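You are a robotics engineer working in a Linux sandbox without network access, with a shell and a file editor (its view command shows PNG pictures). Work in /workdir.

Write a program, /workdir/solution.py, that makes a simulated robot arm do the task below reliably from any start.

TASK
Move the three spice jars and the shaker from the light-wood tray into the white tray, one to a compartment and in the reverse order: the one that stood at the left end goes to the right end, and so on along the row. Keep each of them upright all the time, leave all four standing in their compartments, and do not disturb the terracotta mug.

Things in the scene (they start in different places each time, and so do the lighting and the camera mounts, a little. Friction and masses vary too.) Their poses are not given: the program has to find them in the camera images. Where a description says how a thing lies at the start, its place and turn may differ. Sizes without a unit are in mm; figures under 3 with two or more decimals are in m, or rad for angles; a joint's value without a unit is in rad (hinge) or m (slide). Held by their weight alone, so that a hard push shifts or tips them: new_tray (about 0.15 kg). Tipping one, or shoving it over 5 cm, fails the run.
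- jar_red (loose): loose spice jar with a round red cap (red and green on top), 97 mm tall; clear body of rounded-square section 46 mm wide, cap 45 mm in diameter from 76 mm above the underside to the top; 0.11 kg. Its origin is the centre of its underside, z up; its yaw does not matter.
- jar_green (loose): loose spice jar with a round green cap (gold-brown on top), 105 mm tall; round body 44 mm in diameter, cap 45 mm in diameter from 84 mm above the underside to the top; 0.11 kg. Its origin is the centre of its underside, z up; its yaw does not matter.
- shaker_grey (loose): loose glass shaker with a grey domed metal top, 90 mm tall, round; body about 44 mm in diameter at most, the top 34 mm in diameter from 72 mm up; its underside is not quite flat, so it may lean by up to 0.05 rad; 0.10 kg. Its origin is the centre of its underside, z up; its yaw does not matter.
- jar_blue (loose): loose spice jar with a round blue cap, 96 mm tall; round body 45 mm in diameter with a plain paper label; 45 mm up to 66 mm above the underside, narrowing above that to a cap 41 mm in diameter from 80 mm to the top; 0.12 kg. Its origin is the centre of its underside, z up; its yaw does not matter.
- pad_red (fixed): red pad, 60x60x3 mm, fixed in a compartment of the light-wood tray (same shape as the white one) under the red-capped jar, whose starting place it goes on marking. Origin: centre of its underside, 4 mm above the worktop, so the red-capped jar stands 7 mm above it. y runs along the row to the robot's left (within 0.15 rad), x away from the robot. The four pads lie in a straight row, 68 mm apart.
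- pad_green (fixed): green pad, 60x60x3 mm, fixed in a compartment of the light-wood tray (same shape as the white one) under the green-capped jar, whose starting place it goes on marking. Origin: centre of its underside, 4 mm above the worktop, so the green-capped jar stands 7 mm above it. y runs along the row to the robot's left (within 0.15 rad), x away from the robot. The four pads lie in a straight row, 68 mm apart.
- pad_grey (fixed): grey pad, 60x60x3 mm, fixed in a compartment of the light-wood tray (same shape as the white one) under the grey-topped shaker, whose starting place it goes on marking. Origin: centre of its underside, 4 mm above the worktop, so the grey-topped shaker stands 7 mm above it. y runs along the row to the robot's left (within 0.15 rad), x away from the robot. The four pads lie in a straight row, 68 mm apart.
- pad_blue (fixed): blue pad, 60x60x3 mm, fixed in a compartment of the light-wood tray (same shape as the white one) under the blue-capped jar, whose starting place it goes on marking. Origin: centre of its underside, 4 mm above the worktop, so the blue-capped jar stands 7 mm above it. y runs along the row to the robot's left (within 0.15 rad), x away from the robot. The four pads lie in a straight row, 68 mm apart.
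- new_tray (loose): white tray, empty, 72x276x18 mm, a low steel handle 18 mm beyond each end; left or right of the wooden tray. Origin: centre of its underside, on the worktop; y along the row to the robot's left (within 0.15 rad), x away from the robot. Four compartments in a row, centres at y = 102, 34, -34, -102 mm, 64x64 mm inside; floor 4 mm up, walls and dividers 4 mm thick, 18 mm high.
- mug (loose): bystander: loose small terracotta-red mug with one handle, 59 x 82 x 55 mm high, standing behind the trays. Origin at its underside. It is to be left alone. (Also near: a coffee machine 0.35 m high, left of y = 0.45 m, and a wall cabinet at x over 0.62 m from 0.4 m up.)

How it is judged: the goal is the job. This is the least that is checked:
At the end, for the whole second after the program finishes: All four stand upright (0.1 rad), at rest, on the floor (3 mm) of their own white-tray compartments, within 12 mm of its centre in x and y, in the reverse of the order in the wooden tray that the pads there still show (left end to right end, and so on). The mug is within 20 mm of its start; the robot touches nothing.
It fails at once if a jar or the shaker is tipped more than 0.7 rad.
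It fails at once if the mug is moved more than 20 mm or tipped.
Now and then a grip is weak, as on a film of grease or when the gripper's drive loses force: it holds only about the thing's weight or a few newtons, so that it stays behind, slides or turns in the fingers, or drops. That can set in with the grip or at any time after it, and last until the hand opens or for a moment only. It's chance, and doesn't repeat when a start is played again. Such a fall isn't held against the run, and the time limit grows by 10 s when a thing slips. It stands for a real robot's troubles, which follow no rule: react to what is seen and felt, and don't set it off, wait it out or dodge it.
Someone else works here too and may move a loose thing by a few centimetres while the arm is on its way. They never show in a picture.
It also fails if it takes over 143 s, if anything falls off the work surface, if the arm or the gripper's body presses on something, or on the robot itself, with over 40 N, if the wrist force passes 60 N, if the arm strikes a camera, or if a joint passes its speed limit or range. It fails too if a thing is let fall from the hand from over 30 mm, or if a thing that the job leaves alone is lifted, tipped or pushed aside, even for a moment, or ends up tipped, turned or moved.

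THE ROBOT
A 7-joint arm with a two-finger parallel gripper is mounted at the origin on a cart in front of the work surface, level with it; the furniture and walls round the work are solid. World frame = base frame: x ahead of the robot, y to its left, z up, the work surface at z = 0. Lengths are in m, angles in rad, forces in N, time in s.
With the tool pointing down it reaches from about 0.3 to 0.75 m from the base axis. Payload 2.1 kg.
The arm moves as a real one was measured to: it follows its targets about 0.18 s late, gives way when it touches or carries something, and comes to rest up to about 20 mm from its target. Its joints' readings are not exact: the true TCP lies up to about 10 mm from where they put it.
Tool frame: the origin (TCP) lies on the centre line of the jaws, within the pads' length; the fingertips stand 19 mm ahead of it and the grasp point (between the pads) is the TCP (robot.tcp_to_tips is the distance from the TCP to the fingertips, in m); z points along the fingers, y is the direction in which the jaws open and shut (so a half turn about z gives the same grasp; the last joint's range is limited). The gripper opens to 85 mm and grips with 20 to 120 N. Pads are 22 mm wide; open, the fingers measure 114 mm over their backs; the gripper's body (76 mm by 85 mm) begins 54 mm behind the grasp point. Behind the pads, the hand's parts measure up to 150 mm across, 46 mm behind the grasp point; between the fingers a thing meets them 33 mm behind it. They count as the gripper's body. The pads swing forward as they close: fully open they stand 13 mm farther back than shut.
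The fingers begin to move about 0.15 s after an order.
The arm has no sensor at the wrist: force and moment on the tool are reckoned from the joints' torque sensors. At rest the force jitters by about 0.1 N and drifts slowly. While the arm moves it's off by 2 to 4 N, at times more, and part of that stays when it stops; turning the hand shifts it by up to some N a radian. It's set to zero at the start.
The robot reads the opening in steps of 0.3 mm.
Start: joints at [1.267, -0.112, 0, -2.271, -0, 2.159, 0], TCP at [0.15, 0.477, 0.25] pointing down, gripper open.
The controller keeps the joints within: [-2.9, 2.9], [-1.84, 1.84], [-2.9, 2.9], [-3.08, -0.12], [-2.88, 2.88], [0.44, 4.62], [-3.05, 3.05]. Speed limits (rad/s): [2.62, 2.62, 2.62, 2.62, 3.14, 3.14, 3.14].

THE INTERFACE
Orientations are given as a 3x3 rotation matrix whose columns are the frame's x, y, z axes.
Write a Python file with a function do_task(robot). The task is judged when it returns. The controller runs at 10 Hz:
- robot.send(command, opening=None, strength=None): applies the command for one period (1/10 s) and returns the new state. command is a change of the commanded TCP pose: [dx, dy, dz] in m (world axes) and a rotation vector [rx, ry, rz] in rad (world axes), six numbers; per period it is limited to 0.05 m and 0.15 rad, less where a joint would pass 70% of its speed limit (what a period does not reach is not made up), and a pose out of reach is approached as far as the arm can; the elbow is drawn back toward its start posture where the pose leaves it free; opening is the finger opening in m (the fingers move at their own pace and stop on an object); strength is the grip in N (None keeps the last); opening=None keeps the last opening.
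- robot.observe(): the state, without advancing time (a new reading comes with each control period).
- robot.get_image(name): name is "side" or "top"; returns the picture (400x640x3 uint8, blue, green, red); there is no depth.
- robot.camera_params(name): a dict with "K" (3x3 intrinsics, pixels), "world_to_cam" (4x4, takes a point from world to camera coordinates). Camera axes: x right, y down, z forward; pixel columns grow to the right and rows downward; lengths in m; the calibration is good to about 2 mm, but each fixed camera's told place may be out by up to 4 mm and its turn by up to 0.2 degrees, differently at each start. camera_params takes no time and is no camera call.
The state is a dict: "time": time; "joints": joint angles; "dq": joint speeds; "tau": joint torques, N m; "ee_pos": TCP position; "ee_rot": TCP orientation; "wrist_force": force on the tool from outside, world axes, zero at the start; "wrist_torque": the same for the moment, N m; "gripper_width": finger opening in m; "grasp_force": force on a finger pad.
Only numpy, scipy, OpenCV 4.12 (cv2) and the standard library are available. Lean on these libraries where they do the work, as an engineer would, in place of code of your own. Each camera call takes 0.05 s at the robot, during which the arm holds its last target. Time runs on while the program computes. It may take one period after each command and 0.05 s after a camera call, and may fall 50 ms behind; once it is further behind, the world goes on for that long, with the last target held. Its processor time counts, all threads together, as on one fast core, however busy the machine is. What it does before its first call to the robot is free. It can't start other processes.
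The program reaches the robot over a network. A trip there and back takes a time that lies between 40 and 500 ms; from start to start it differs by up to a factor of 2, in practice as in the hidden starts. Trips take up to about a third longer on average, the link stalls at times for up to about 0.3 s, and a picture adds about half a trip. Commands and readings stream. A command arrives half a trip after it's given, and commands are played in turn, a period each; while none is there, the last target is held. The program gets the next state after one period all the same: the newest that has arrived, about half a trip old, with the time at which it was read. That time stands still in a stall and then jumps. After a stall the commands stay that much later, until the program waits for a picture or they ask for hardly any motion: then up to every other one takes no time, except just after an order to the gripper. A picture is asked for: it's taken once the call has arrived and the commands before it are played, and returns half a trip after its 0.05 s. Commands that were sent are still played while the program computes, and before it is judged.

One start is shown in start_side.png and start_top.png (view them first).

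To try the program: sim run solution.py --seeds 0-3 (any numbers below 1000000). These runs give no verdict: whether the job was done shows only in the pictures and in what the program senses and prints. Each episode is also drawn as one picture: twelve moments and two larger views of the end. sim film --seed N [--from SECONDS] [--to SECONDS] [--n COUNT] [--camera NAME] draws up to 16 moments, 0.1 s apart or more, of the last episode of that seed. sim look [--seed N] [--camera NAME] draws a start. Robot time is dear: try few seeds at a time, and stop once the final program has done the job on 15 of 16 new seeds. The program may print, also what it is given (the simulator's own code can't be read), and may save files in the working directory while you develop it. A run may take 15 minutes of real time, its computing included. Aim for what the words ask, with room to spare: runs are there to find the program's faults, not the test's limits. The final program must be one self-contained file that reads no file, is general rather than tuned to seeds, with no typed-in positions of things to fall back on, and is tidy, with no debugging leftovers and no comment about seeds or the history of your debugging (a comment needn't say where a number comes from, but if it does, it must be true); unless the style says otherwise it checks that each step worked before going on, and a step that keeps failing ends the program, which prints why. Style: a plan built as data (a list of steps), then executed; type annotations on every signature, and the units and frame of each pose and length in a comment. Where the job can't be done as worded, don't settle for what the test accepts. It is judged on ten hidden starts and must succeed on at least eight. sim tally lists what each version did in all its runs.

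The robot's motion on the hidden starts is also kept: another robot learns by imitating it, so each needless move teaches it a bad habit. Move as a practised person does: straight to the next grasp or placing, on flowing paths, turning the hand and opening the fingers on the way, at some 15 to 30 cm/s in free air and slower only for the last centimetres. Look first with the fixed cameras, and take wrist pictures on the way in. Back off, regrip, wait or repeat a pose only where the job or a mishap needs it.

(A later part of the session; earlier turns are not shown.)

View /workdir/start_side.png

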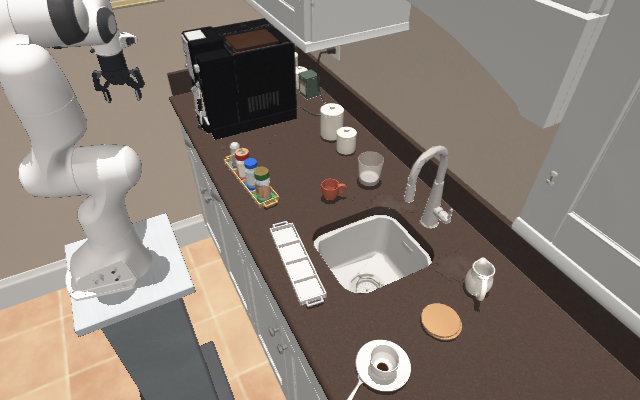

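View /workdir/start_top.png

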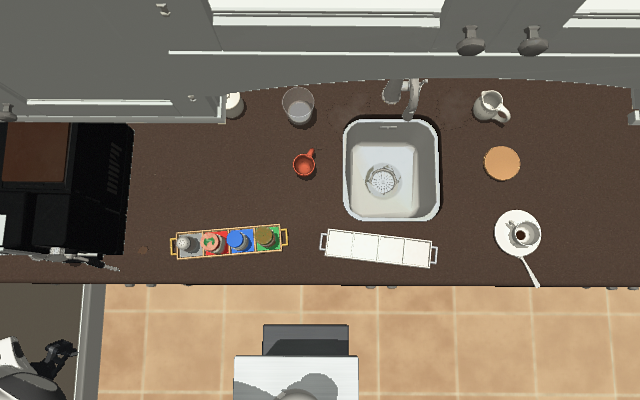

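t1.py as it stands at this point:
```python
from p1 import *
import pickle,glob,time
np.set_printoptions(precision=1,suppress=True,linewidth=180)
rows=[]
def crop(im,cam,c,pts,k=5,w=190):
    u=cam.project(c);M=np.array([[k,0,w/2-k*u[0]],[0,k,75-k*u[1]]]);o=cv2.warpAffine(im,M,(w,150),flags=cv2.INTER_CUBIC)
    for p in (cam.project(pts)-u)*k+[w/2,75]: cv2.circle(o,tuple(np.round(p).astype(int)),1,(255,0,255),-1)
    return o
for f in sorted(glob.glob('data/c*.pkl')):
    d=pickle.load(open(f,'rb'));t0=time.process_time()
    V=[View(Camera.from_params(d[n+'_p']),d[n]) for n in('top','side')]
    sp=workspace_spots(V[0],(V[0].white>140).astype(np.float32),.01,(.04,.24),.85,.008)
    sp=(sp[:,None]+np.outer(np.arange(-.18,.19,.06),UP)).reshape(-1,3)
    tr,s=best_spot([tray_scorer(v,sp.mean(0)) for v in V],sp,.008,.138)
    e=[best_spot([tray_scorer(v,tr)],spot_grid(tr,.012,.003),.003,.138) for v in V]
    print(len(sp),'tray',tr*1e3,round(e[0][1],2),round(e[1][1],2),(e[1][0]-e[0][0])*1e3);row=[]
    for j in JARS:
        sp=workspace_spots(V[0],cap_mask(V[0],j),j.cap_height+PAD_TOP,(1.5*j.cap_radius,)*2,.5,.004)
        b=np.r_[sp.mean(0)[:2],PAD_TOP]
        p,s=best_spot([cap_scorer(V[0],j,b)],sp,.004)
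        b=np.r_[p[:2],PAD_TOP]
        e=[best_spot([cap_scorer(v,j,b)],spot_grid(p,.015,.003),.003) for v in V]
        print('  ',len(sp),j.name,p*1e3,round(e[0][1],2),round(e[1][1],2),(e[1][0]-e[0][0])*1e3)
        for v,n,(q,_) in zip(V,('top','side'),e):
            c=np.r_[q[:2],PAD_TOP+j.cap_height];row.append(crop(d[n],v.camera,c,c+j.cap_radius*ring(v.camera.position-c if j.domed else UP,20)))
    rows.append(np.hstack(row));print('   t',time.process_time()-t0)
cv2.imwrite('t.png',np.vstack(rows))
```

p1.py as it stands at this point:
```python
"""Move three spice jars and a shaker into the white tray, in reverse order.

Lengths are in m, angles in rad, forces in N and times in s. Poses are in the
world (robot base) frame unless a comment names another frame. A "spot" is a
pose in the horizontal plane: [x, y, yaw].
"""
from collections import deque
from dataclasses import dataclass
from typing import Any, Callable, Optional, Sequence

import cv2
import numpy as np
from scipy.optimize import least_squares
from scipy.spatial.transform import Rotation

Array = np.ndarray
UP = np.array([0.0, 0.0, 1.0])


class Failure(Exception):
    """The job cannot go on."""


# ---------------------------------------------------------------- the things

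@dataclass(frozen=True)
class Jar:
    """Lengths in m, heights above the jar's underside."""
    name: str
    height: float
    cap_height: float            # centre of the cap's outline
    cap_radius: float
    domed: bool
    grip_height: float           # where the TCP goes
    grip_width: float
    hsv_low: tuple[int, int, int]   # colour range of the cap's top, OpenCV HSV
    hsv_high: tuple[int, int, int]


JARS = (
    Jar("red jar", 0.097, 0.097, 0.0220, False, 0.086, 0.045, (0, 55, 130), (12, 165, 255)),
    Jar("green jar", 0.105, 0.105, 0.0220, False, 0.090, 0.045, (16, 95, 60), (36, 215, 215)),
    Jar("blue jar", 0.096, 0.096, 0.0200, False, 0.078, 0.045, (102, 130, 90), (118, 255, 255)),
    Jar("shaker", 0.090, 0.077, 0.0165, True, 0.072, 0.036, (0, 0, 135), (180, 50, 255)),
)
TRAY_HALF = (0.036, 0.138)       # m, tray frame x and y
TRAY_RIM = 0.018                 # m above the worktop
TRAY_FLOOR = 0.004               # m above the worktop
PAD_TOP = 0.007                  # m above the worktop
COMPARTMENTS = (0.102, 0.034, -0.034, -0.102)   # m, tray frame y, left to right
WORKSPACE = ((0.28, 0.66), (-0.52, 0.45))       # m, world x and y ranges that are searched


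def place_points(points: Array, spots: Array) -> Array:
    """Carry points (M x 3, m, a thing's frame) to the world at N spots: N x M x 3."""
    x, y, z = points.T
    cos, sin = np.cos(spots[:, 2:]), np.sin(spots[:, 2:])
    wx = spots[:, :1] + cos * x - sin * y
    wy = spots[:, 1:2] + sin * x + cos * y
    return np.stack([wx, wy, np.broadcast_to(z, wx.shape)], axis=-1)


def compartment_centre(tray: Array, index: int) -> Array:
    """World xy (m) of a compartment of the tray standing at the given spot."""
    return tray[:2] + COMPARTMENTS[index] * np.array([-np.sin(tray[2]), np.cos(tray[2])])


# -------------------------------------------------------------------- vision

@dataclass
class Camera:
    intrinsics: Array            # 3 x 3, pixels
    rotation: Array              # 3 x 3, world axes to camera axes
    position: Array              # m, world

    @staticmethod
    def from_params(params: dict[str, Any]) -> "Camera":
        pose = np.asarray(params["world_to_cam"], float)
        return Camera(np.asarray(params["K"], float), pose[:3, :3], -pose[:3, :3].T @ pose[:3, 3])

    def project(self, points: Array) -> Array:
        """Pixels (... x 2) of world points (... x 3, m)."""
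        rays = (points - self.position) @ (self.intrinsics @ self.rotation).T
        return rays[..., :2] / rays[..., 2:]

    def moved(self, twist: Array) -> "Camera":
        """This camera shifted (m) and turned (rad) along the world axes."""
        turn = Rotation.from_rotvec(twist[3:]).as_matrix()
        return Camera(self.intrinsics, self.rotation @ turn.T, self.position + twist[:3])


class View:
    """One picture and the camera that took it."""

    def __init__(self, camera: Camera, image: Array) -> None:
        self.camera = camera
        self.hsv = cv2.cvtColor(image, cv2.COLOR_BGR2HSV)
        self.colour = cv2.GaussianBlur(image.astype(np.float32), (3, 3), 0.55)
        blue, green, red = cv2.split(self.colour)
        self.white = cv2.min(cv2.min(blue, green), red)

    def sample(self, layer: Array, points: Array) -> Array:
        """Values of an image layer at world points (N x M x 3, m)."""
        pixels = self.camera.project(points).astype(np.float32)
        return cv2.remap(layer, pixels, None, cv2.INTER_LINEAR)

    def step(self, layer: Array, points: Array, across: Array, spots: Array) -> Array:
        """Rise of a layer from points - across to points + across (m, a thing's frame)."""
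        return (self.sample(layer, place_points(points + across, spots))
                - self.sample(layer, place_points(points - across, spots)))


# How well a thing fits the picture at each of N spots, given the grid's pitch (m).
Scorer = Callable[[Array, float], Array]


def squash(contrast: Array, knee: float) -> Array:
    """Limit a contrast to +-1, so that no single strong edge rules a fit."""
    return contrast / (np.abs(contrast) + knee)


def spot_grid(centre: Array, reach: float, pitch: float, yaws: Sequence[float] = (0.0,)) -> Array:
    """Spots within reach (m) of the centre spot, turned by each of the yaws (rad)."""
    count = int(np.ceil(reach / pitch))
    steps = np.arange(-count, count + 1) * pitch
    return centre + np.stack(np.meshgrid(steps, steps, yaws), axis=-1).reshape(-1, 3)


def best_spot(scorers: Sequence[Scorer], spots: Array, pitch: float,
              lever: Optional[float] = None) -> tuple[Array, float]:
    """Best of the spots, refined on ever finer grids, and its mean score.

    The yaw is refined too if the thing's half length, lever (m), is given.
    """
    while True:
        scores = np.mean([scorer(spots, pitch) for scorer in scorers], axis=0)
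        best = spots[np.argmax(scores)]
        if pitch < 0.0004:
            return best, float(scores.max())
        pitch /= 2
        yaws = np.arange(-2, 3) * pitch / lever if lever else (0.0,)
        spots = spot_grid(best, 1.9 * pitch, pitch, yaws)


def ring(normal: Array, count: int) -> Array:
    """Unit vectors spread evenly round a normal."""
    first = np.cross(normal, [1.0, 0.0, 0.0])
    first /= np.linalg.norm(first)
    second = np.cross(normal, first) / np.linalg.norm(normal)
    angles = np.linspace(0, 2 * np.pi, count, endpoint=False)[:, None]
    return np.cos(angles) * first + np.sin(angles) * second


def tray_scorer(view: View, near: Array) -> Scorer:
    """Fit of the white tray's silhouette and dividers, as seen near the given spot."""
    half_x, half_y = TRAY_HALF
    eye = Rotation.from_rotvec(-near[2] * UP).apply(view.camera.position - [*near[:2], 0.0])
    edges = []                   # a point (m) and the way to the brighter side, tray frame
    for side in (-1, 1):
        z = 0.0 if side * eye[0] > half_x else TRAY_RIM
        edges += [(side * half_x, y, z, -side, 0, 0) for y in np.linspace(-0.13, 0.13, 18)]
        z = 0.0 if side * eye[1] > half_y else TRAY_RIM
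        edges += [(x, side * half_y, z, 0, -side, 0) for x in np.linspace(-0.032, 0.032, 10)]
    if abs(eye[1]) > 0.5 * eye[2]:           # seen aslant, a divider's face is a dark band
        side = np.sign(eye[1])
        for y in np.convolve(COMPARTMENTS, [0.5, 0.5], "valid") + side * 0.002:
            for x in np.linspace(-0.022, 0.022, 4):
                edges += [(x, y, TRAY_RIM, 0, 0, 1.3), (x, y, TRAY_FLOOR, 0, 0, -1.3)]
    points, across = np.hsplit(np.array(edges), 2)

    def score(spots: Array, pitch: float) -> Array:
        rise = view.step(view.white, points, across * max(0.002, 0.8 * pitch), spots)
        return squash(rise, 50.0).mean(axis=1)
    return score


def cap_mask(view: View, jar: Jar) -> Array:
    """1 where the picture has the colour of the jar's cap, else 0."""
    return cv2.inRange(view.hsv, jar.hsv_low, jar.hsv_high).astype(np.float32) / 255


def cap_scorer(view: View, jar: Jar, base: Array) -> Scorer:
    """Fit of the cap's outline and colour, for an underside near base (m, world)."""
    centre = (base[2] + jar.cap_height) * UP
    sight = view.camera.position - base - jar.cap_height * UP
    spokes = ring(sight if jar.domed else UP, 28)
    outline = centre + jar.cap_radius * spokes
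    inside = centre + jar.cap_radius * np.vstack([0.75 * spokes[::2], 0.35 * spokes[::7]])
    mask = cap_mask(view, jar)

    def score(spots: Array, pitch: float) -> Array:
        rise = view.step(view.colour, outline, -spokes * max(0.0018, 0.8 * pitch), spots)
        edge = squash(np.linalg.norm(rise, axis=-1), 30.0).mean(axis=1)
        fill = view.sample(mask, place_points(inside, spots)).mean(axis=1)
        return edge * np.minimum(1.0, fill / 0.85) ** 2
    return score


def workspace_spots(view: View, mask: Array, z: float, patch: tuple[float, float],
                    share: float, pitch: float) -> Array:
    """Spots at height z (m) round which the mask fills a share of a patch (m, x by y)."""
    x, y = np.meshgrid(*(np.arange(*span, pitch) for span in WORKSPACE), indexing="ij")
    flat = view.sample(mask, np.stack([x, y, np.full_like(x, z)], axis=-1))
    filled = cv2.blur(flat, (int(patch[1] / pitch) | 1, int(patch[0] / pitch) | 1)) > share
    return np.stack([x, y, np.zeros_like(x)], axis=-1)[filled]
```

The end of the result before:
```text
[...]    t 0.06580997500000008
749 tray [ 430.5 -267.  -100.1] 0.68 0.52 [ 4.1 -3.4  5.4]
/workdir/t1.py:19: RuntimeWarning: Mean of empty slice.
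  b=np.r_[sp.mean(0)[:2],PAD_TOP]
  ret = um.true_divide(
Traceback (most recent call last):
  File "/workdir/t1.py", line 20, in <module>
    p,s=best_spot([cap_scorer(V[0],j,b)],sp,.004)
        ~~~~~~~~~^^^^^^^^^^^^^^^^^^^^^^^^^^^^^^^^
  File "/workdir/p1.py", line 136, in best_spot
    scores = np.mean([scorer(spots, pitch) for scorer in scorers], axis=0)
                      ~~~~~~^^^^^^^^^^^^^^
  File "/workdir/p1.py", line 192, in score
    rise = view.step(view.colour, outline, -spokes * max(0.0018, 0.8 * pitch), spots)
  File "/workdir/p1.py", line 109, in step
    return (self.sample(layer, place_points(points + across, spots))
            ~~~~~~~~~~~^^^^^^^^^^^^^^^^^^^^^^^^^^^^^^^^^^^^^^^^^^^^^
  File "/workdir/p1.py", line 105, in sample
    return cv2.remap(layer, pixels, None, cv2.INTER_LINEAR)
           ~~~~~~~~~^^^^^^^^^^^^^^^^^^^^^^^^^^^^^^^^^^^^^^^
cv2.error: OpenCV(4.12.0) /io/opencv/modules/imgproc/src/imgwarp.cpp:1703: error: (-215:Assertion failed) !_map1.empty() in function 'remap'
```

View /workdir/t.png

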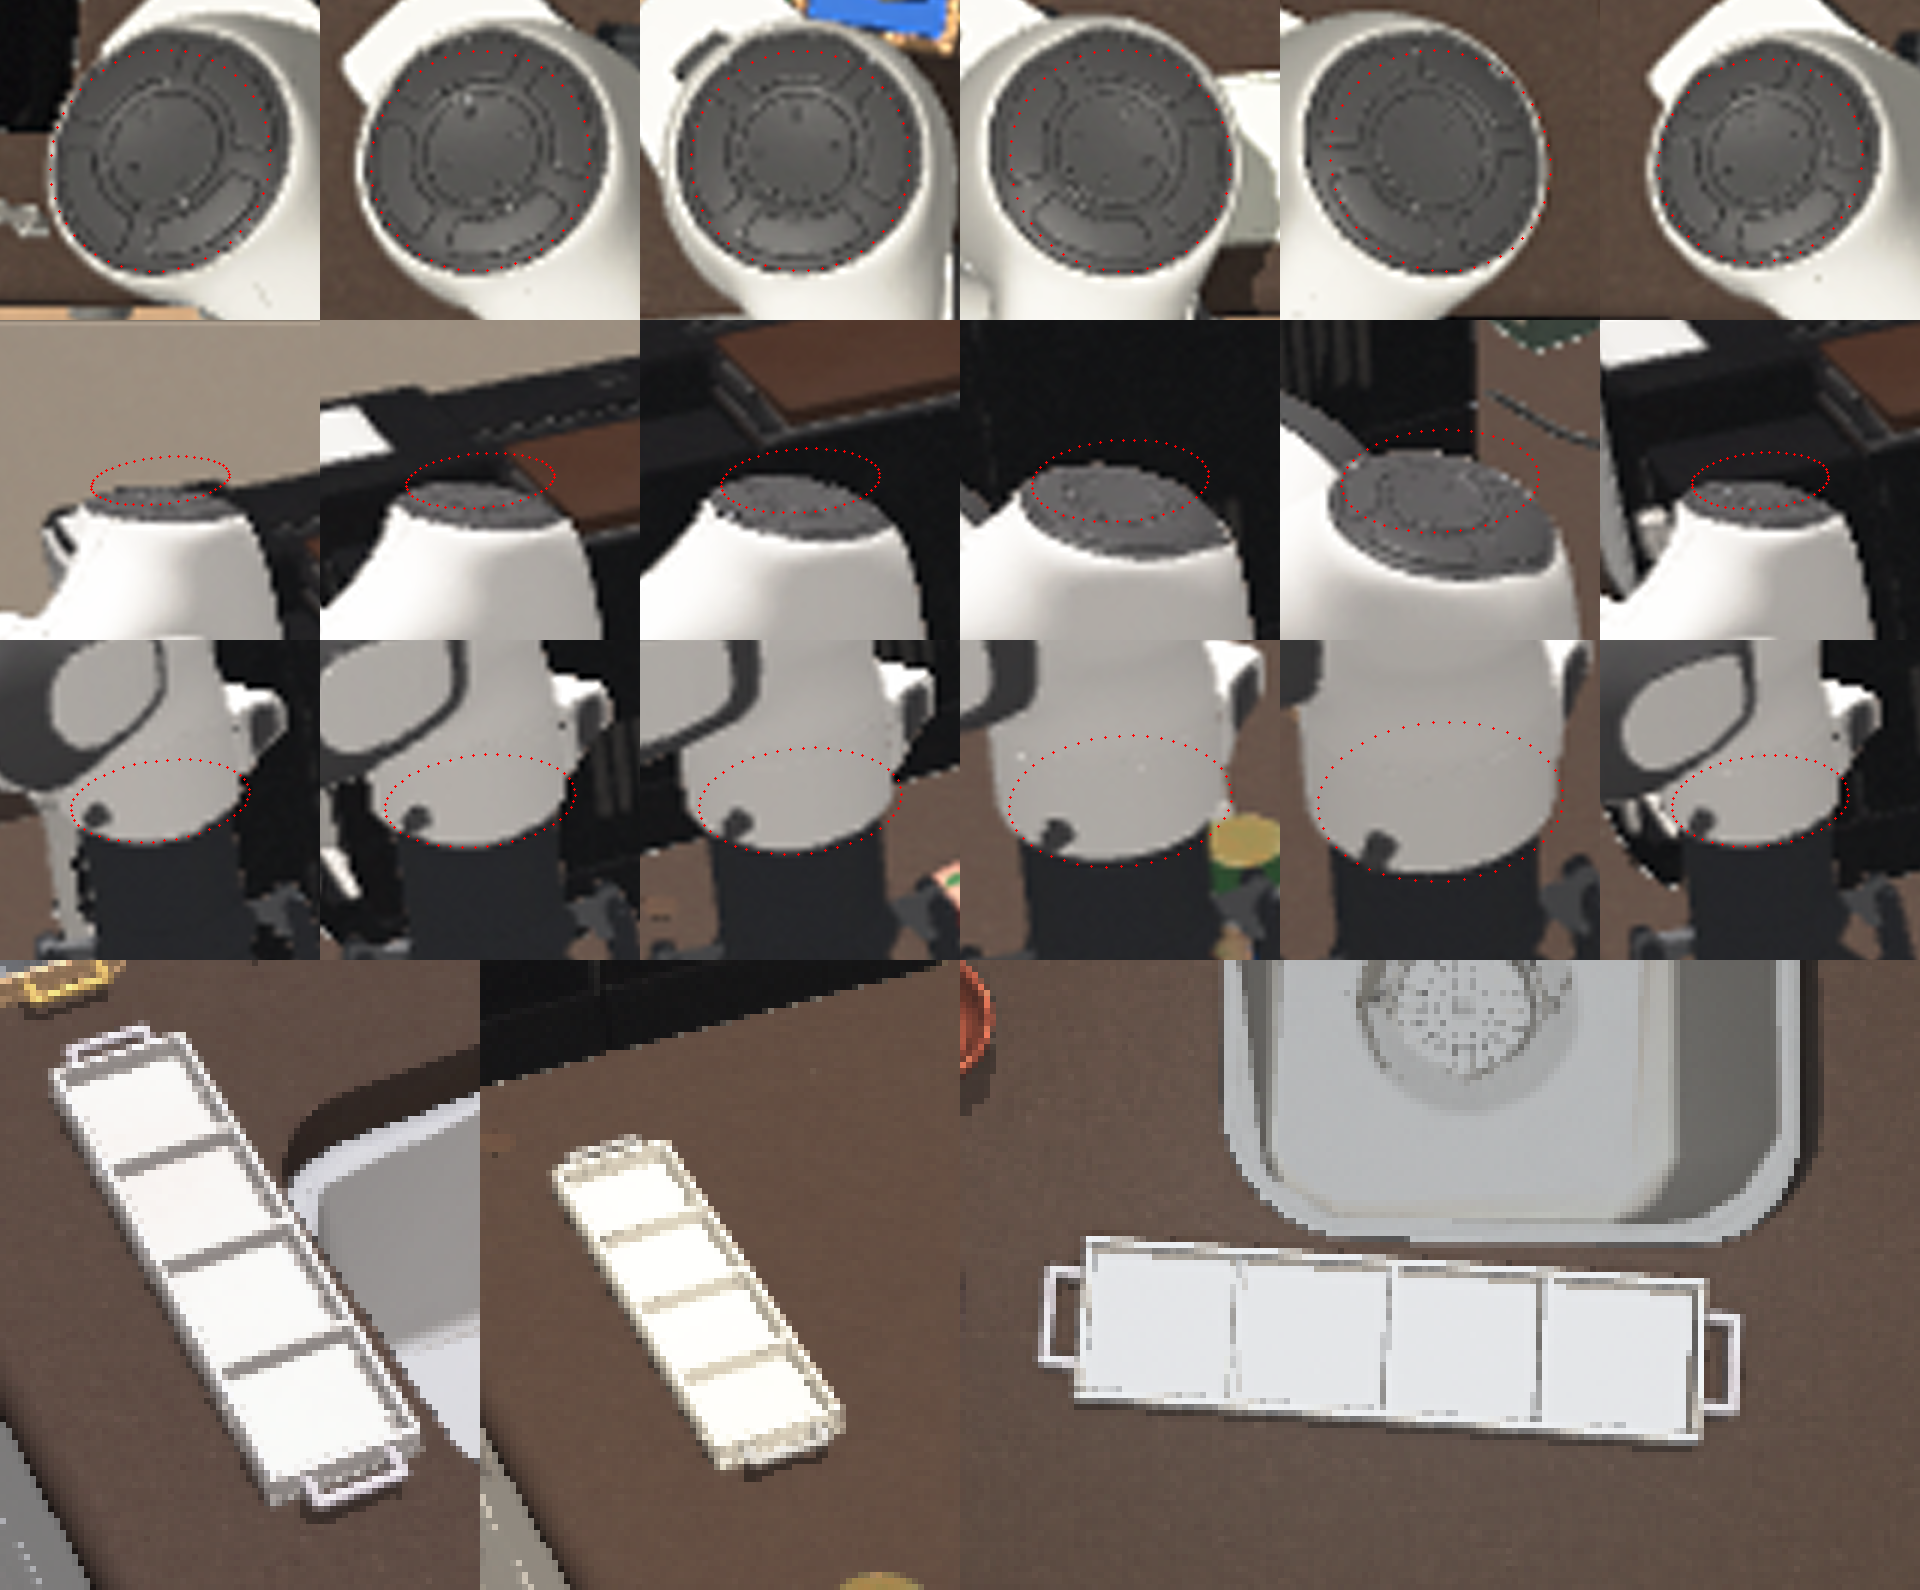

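```bash
cd /workdir; sed -i 's/(1.5\*j.cap_radius,)\*2,.5,/(1.5*j.cap_radius,)*2,.3,/' t1.py
python3 - <<'E'
s=open('t1.py').read()
s=s.replace("rows=[]","rows=[];H={}").replace("            c=np.r_[q[:2],PAD_TOP+j.cap_height];","            c=np.r_[q[:2],PAD_TOP+j.cap_height];H.setdefault((j.name,n),[]).append(v.hsv[tuple(np.round(v.camera.project(c+.72*j.cap_radius*ring(v.camera.position-c if j.domed else UP,30))).astype(int).T[::-1])]);")
s+="for k,v in H.items(): print(k,np.percentile(np.vstack(v),[2,10,50,90,98],axis=0).T.round().tolist())\n"
open('t1.py','w').write(s)
E
python3 t1.py
```

View /workdir/t.png

```text
504 tray [465.5 201.5 -25.4] 0.7 0.49 [  4.5 -11.2   0. ]
   123 red jar [ 423. -226.    0.] 0.65 0.66 [ 4.9 -6.   0. ]
   172 green jar [ 415.  -160.7    0. ] 0.61 0.66 [ 3.4 -7.5  0. ]
   248 blue jar [ 433. -295.    0.] 0.72 0.74 [ 2.6 -8.6  0. ]
   4086 shaker [ 441.8 -359.     0. ] 0.6 0.67 [-1.5 -3.4  0. ]
   t 0.08146803800000002
1715 tray [ 397.3 -223.    69.1] 0.7 0.51 [-5.2  0.8 -8.2]
   125 red jar [541.8 196.5   0. ] 0.77 0.31 [-7.5 -6.   0. ]
   139 green jar [518.   56.3   0. ] 0.65 0.6 [-6.4 -0.4  0. ]
   241 blue jar [509.  -10.7   0. ] 0.73 0.7 [-5.6 -1.9  0. ]
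   4379 shaker [519.8 126.5   0. ] 0.61 0.53 [ 6.  18.4  0. ]
   t 0.09731470300000011
805 tray [ 452.8  166.5 -100.1] 0.69 0.54 [ 1.9 -4.1  0. ]
   174 red jar [ 424.  -159.7    0. ] 0.66 0.72 [1.1 0.4 0. ]
   134 green jar [ 426. -303.    0.] 0.7 0.66 [0.7 1.1 0. ]
   224 blue jar [ 429.8 -233.7    0. ] 0.75 0.73 [-1.1  1.1  0. ]
   4078 shaker [ 420.3 -370.2    0. ] 0.66 0.71 [4.9 5.2 0. ]
   t 0.07309896199999999
749 tray [ 430.5 -267.  -100.1] 0.68 0.52 [ 4.1 -3.4  5.4]
   27 red jar [614.8 -29.5   0. ] 0.14 0.01 [ -1.1 -16.9   0. ]
   155 green jar [479.3 134.3   0. ] 0.66 0.58 [ 1.5 -3.   0. ]
   193 blue jar [496.8 264.8   0. ] 0.78 0.68 [ 0. -3.  0.]
   4120 shaker [481.8 207.8   0. ] 0.69 0.55 [11.6  9.4  0. ]
   t 0.072885906
1757 tray [ 505.8  236.3 -136.3] 0.67 0.52 [-0.8  2.6  2.7]
   9 red jar [613.  -28.7   0. ] 0.11 0.0 [  8.2 -17.6   0. ]
   161 green jar [ 451.  -267.2    0. ] 0.68 0.67 [-0.4  1.1  0. ]
   188 blue jar [ 451.8 -192.2    0. ] 0.71 0.75 [-1.5  1.5  0. ]
   4096 shaker [ 448.3 -133.7    0. ] 0.65 0.7 [3.8 8.6 0. ]
   t 0.08996048499999998
2303 tray [ 445.5 -178.5 -134.5] 0.7 0.45 [-0.7  4.5  2.7]
   107 red jar [459.5 196.5   0. ] 0.64 0.27 [-6.4  3.4  0. ]
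   171 green jar [440.3  65.    0. ] 0.64 0.66 [-1.5  6.   0. ]
   214 blue jar [454.5 128.3   0. ] 0.78 0.7 [-1.5  5.3  0. ]
   4278 shaker [463.8 266.8   0. ] 0.65 0.55 [1.9 5.6 0. ]
   t 0.10838887399999986
469 tray [ 457.5 -191.2  -50.9] 0.65 0.49 [ 2.6  5.3 -5.4]
   232 red jar [466.8 256.    0. ] 0.67 0.57 [5.2 4.9 0. ]
   136 green jar [470.8 181.8   0. ] 0.66 0.59 [2.6 3.8 0. ]
   241 blue jar [470.8 114.8   0. ] 0.75 0.67 [3.  3.4 0. ]
   4010 shaker [462.3  44.    0. ] 0.61 0.56 [ 4.5 13.9  0. ]
   t 0.07041218299999996
427 tray [492.3 157.3  98.3] 0.69 0.46 [-3.7 -0.8 -5.4]
   107 red jar [ 448.8 -275.2    0. ] 0.66 0.28 [-2.6  2.2  0. ]
   167 green jar [ 461.  -147.5    0. ] 0.65 0.67 [-5.2  3.   0. ]
   246 blue jar [ 458.  -215.2    0. ] 0.78 0.76 [-4.5  1.1  0. ]
   3925 shaker [ 440.  -349.2    0. ] 0.67 0.7 [-1.1  3.   0. ]
   t 0.07291855000000003
2051 tray [ 437.5 -268.5  -36.4] 0.68 0.49 [ 2.6 -4.1  8.2]
/workdir/t1.py:19: RuntimeWarning: Mean of empty slice.
  b=np.r_[sp.mean(0)[:2],PAD_TOP]
numpy/_core/_methods.py:136: RuntimeWarning: invalid value encountered in divide
  ret = um.true_divide(
Traceback (most recent call last):
  File "/workdir/t1.py", line 20, in <module>
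    p,s=best_spot([cap_scorer(V[0],j,b)],sp,.004)
        ~~~~~~~~~^^^^^^^^^^^^^^^^^^^^^^^^^^^^^^^^
  File "/workdir/p1.py", line 136, in best_spot
    scores = np.mean([scorer(spots, pitch) for scorer in scorers], axis=0)
                      ~~~~~~^^^^^^^^^^^^^^
  File "/workdir/p1.py", line 192, in score
    rise = view.step(view.colour, outline, -spokes * max(0.0018, 0.8 * pitch), spots)
  File "/workdir/p1.py", line 109, in step
    return (self.sample(layer, place_points(points + across, spots))
            ~~~~~~~~~~~^^^^^^^^^^^^^^^^^^^^^^^^^^^^^^^^^^^^^^^^^^^^^
  File "/workdir/p1.py", line 105, in sample
    return cv2.remap(layer, pixels, None, cv2.INTER_LINEAR)
           ~~~~~~~~~^^^^^^^^^^^^^^^^^^^^^^^^^^^^^^^^^^^^^^^
cv2.error: OpenCV(4.12.0) /io/opencv/modules/imgproc/src/imgwarp.cpp:1703: error: (-215:Assertion failed) !_map1.empty() in function 'remap'
```

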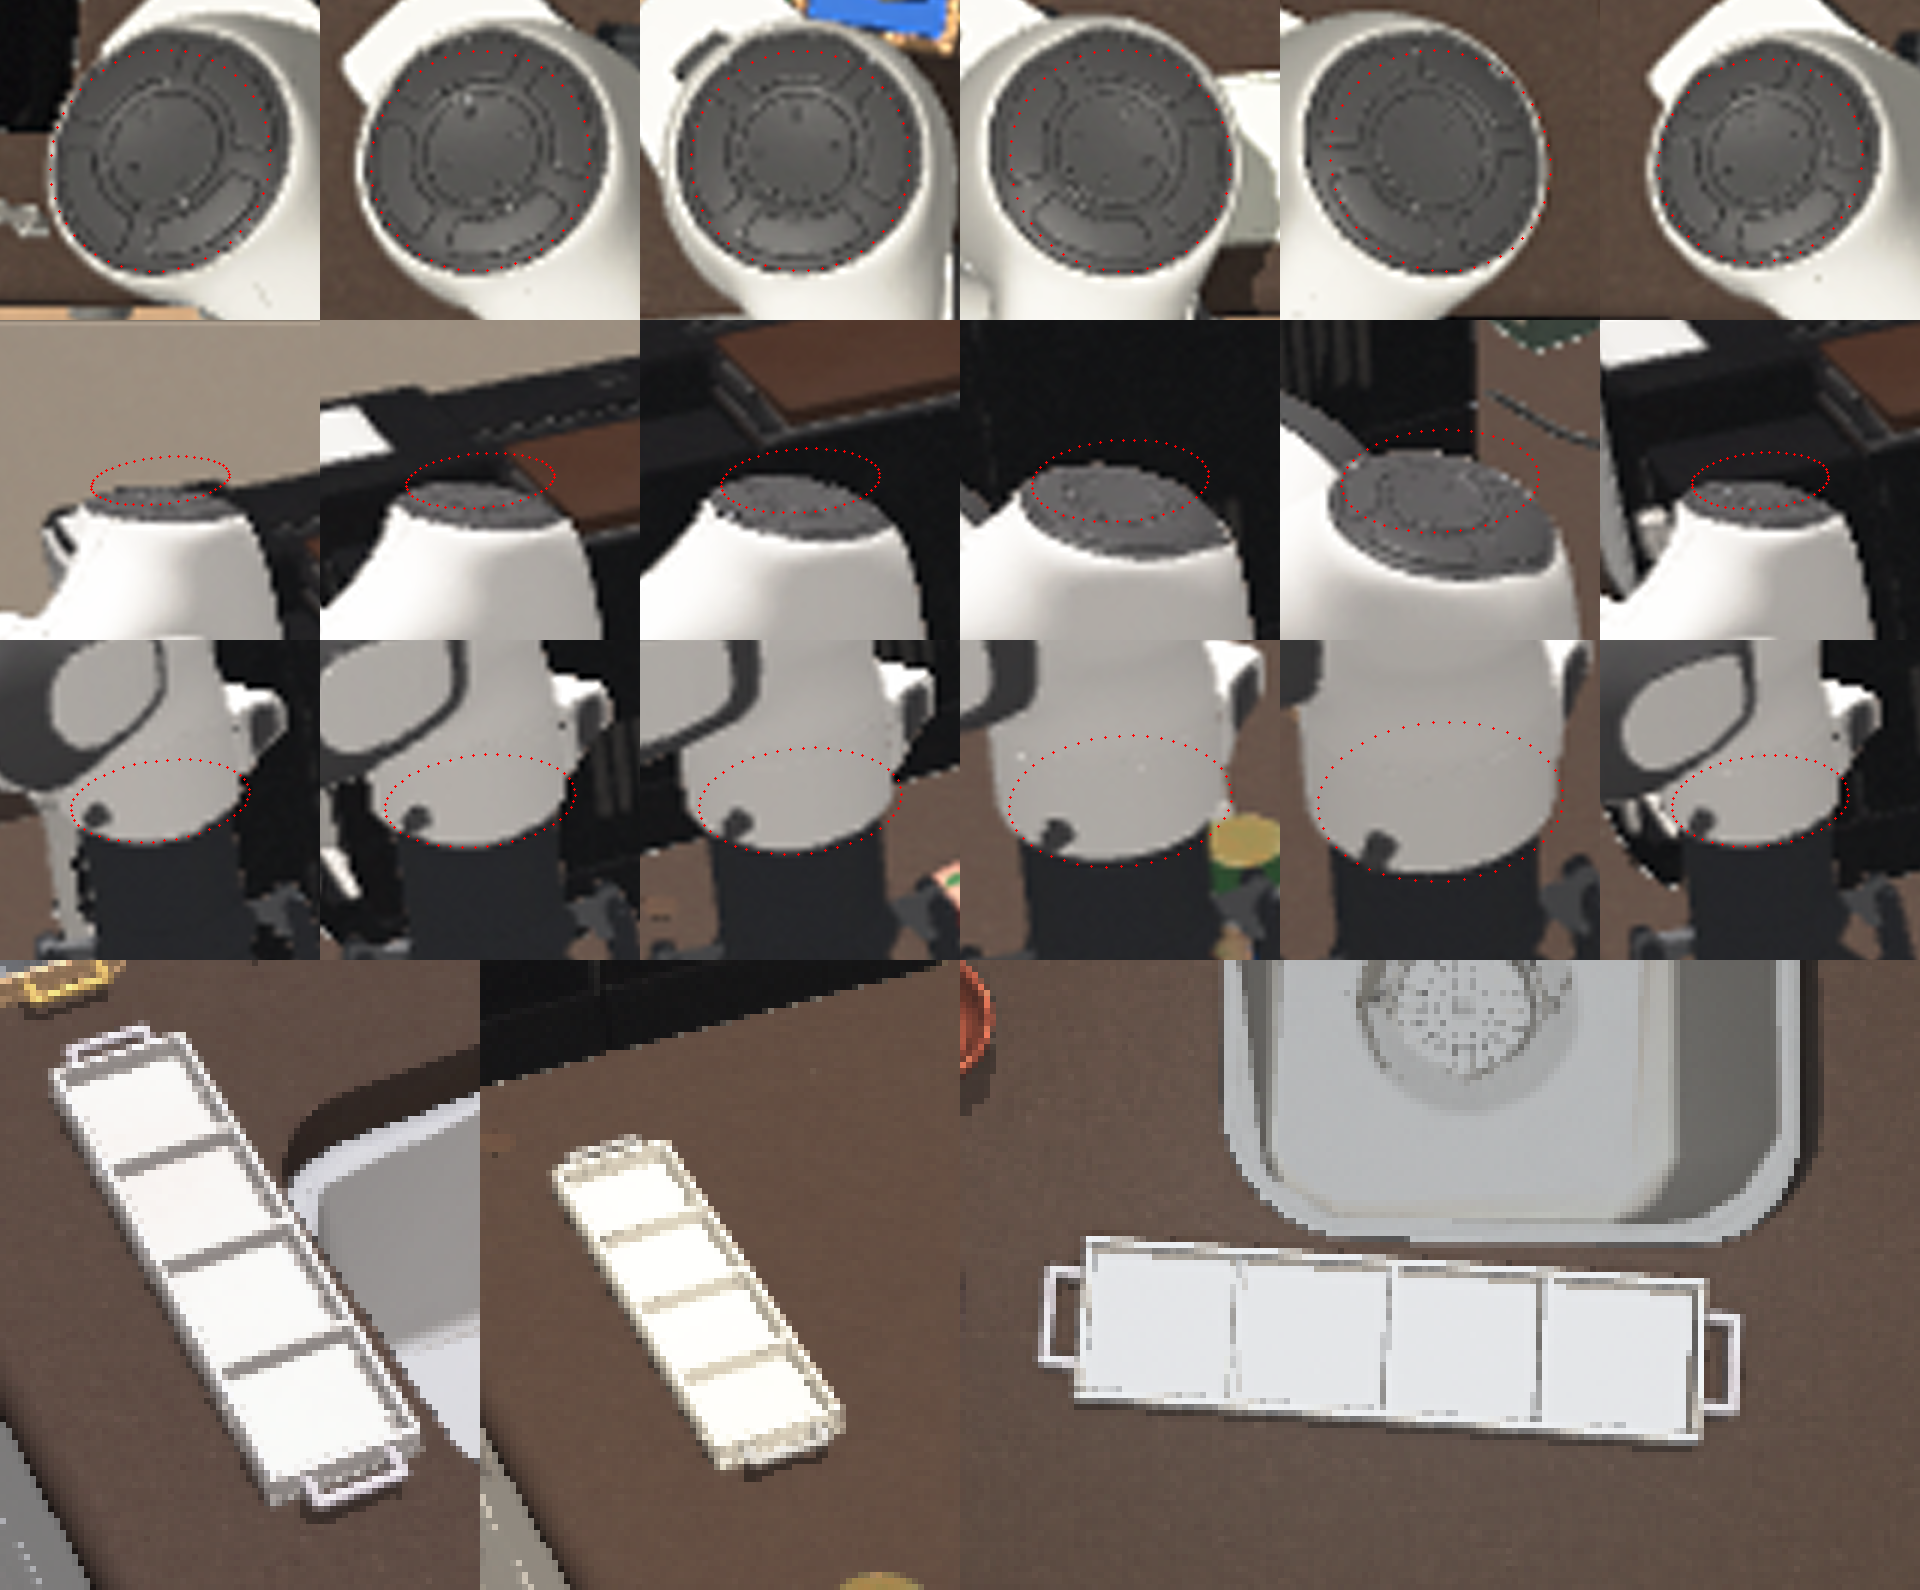

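```bash
cd /workdir; sed -i 's/(0, 55, 130), (12, 165, 255)/(0, 50, 130), (20, 150, 255)/' p1.py; python3 t1.py | grep -E "red|^\(|shaker"
```

```text
   4004 red jar [ 424.  -226.2    0. ] 0.75 0.71 [ 3.  -7.5  0. ]
   4086 shaker [ 441.8 -359.     0. ] 0.6 0.67 [-1.5 -3.4  0. ]
   4255 red jar [541.8 196.5   0. ] 0.77 0.74 [-6.7 -0.8  0. ]
   4379 shaker [519.8 126.5   0. ] 0.61 0.53 [ 6.  18.4  0. ]
   4062 red jar [ 423.  -160.2    0. ] 0.68 0.79 [1.5 0.8 0. ]
   4078 shaker [ 420.3 -370.2    0. ] 0.66 0.71 [4.9 5.2 0. ]
   3839 red jar [471.3  70.3   0. ] 0.7 0.74 [ 1.5 -3.   0. ]
   4120 shaker [481.8 207.8   0. ] 0.69 0.55 [11.6  9.4  0. ]
   3825 red jar [ 443.5 -325.5    0. ] 0.74 0.77 [-1.1  1.5  0. ]
   4096 shaker [ 448.3 -133.7    0. ] 0.65 0.7 [3.8 8.6 0. ]
   4152 red jar [459.3 199.    0. ] 0.74 0.7 [-1.1  6.8  0. ]
   4278 shaker [463.8 266.8   0. ] 0.65 0.55 [1.9 5.6 0. ]
   3946 red jar [467.8 256.5   0. ] 0.73 0.73 [3.8 3.7 0. ]
   4010 shaker [462.3  44.    0. ] 0.61 0.56 [ 4.5 13.9  0. ]
   4179 red jar [ 448.8 -275.2    0. ] 0.7 0.74 [-3.   1.9  0. ]
   3925 shaker [ 440.  -349.2    0. ] 0.67 0.7 [-1.1  3.   0. ]
   3771 red jar [447.8 309.3   0. ] 0.74 0.76 [-0.4 -7.9  0. ]
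   4087 shaker [449.  174.5   0. ] 0.68 0.62 [  4.1 -14.3   0. ]
   4205 red jar [ 443.3 -112.2    0. ] 0.72 0.78 [-10.9   1.1   0. ]
   4026 shaker [ 443.5 -187.7    0. ] 0.67 0.63 [-10.9   2.6   0. ]
('red jar', 'top') [[7.0, 8.0, 11.0, 16.0, 19.0], [75.0, 82.0, 97.0, 112.0, 121.0], [200.0, 229.0, 243.0, 250.0, 253.0]]
('red jar', 'side') [[7.0, 9.0, 11.0, 15.0, 18.0], [67.0, 73.0, 85.0, 98.0, 105.0], [217.0, 238.0, 248.0, 252.0, 252.0]]
('green jar', 'top') [[18.0, 19.0, 21.0, 24.0, 25.0], [120.0, 132.0, 143.0, 153.0, 157.0], [137.0, 144.0, 158.0, 182.0, 194.0]]
('green jar', 'side') [[18.0, 19.0, 21.0, 23.0, 24.0], [111.0, 116.0, 126.0, 135.0, 141.0], [157.0, 162.0, 175.0, 185.0, 192.0]]
('blue jar', 'top') [[107.0, 107.0, 108.0, 110.0, 110.0], [146.0, 155.0, 165.0, 180.0, 183.0], [223.0, 225.0, 234.0, 243.0, 248.0]]
('blue jar', 'side') [[109.0, 109.0, 109.0, 111.0, 111.0], [157.0, 164.0, 177.0, 182.0, 187.0], [220.0, 221.0, 227.0, 246.0, 246.0]]
('shaker', 'top') [[17.0, 19.0, 22.0, 25.0, 30.0], [12.0, 15.0, 23.0, 38.0, 57.0], [130.0, 150.0, 198.0, 235.0, 248.0]]
('shaker', 'side') [[9.0, 13.0, 17.0, 21.0, 45.0], [7.0, 10.0, 21.0, 42.0, 61.0], [131.0, 159.0, 200.0, 243.0, 251.0]]
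```

View /workdir/t.png

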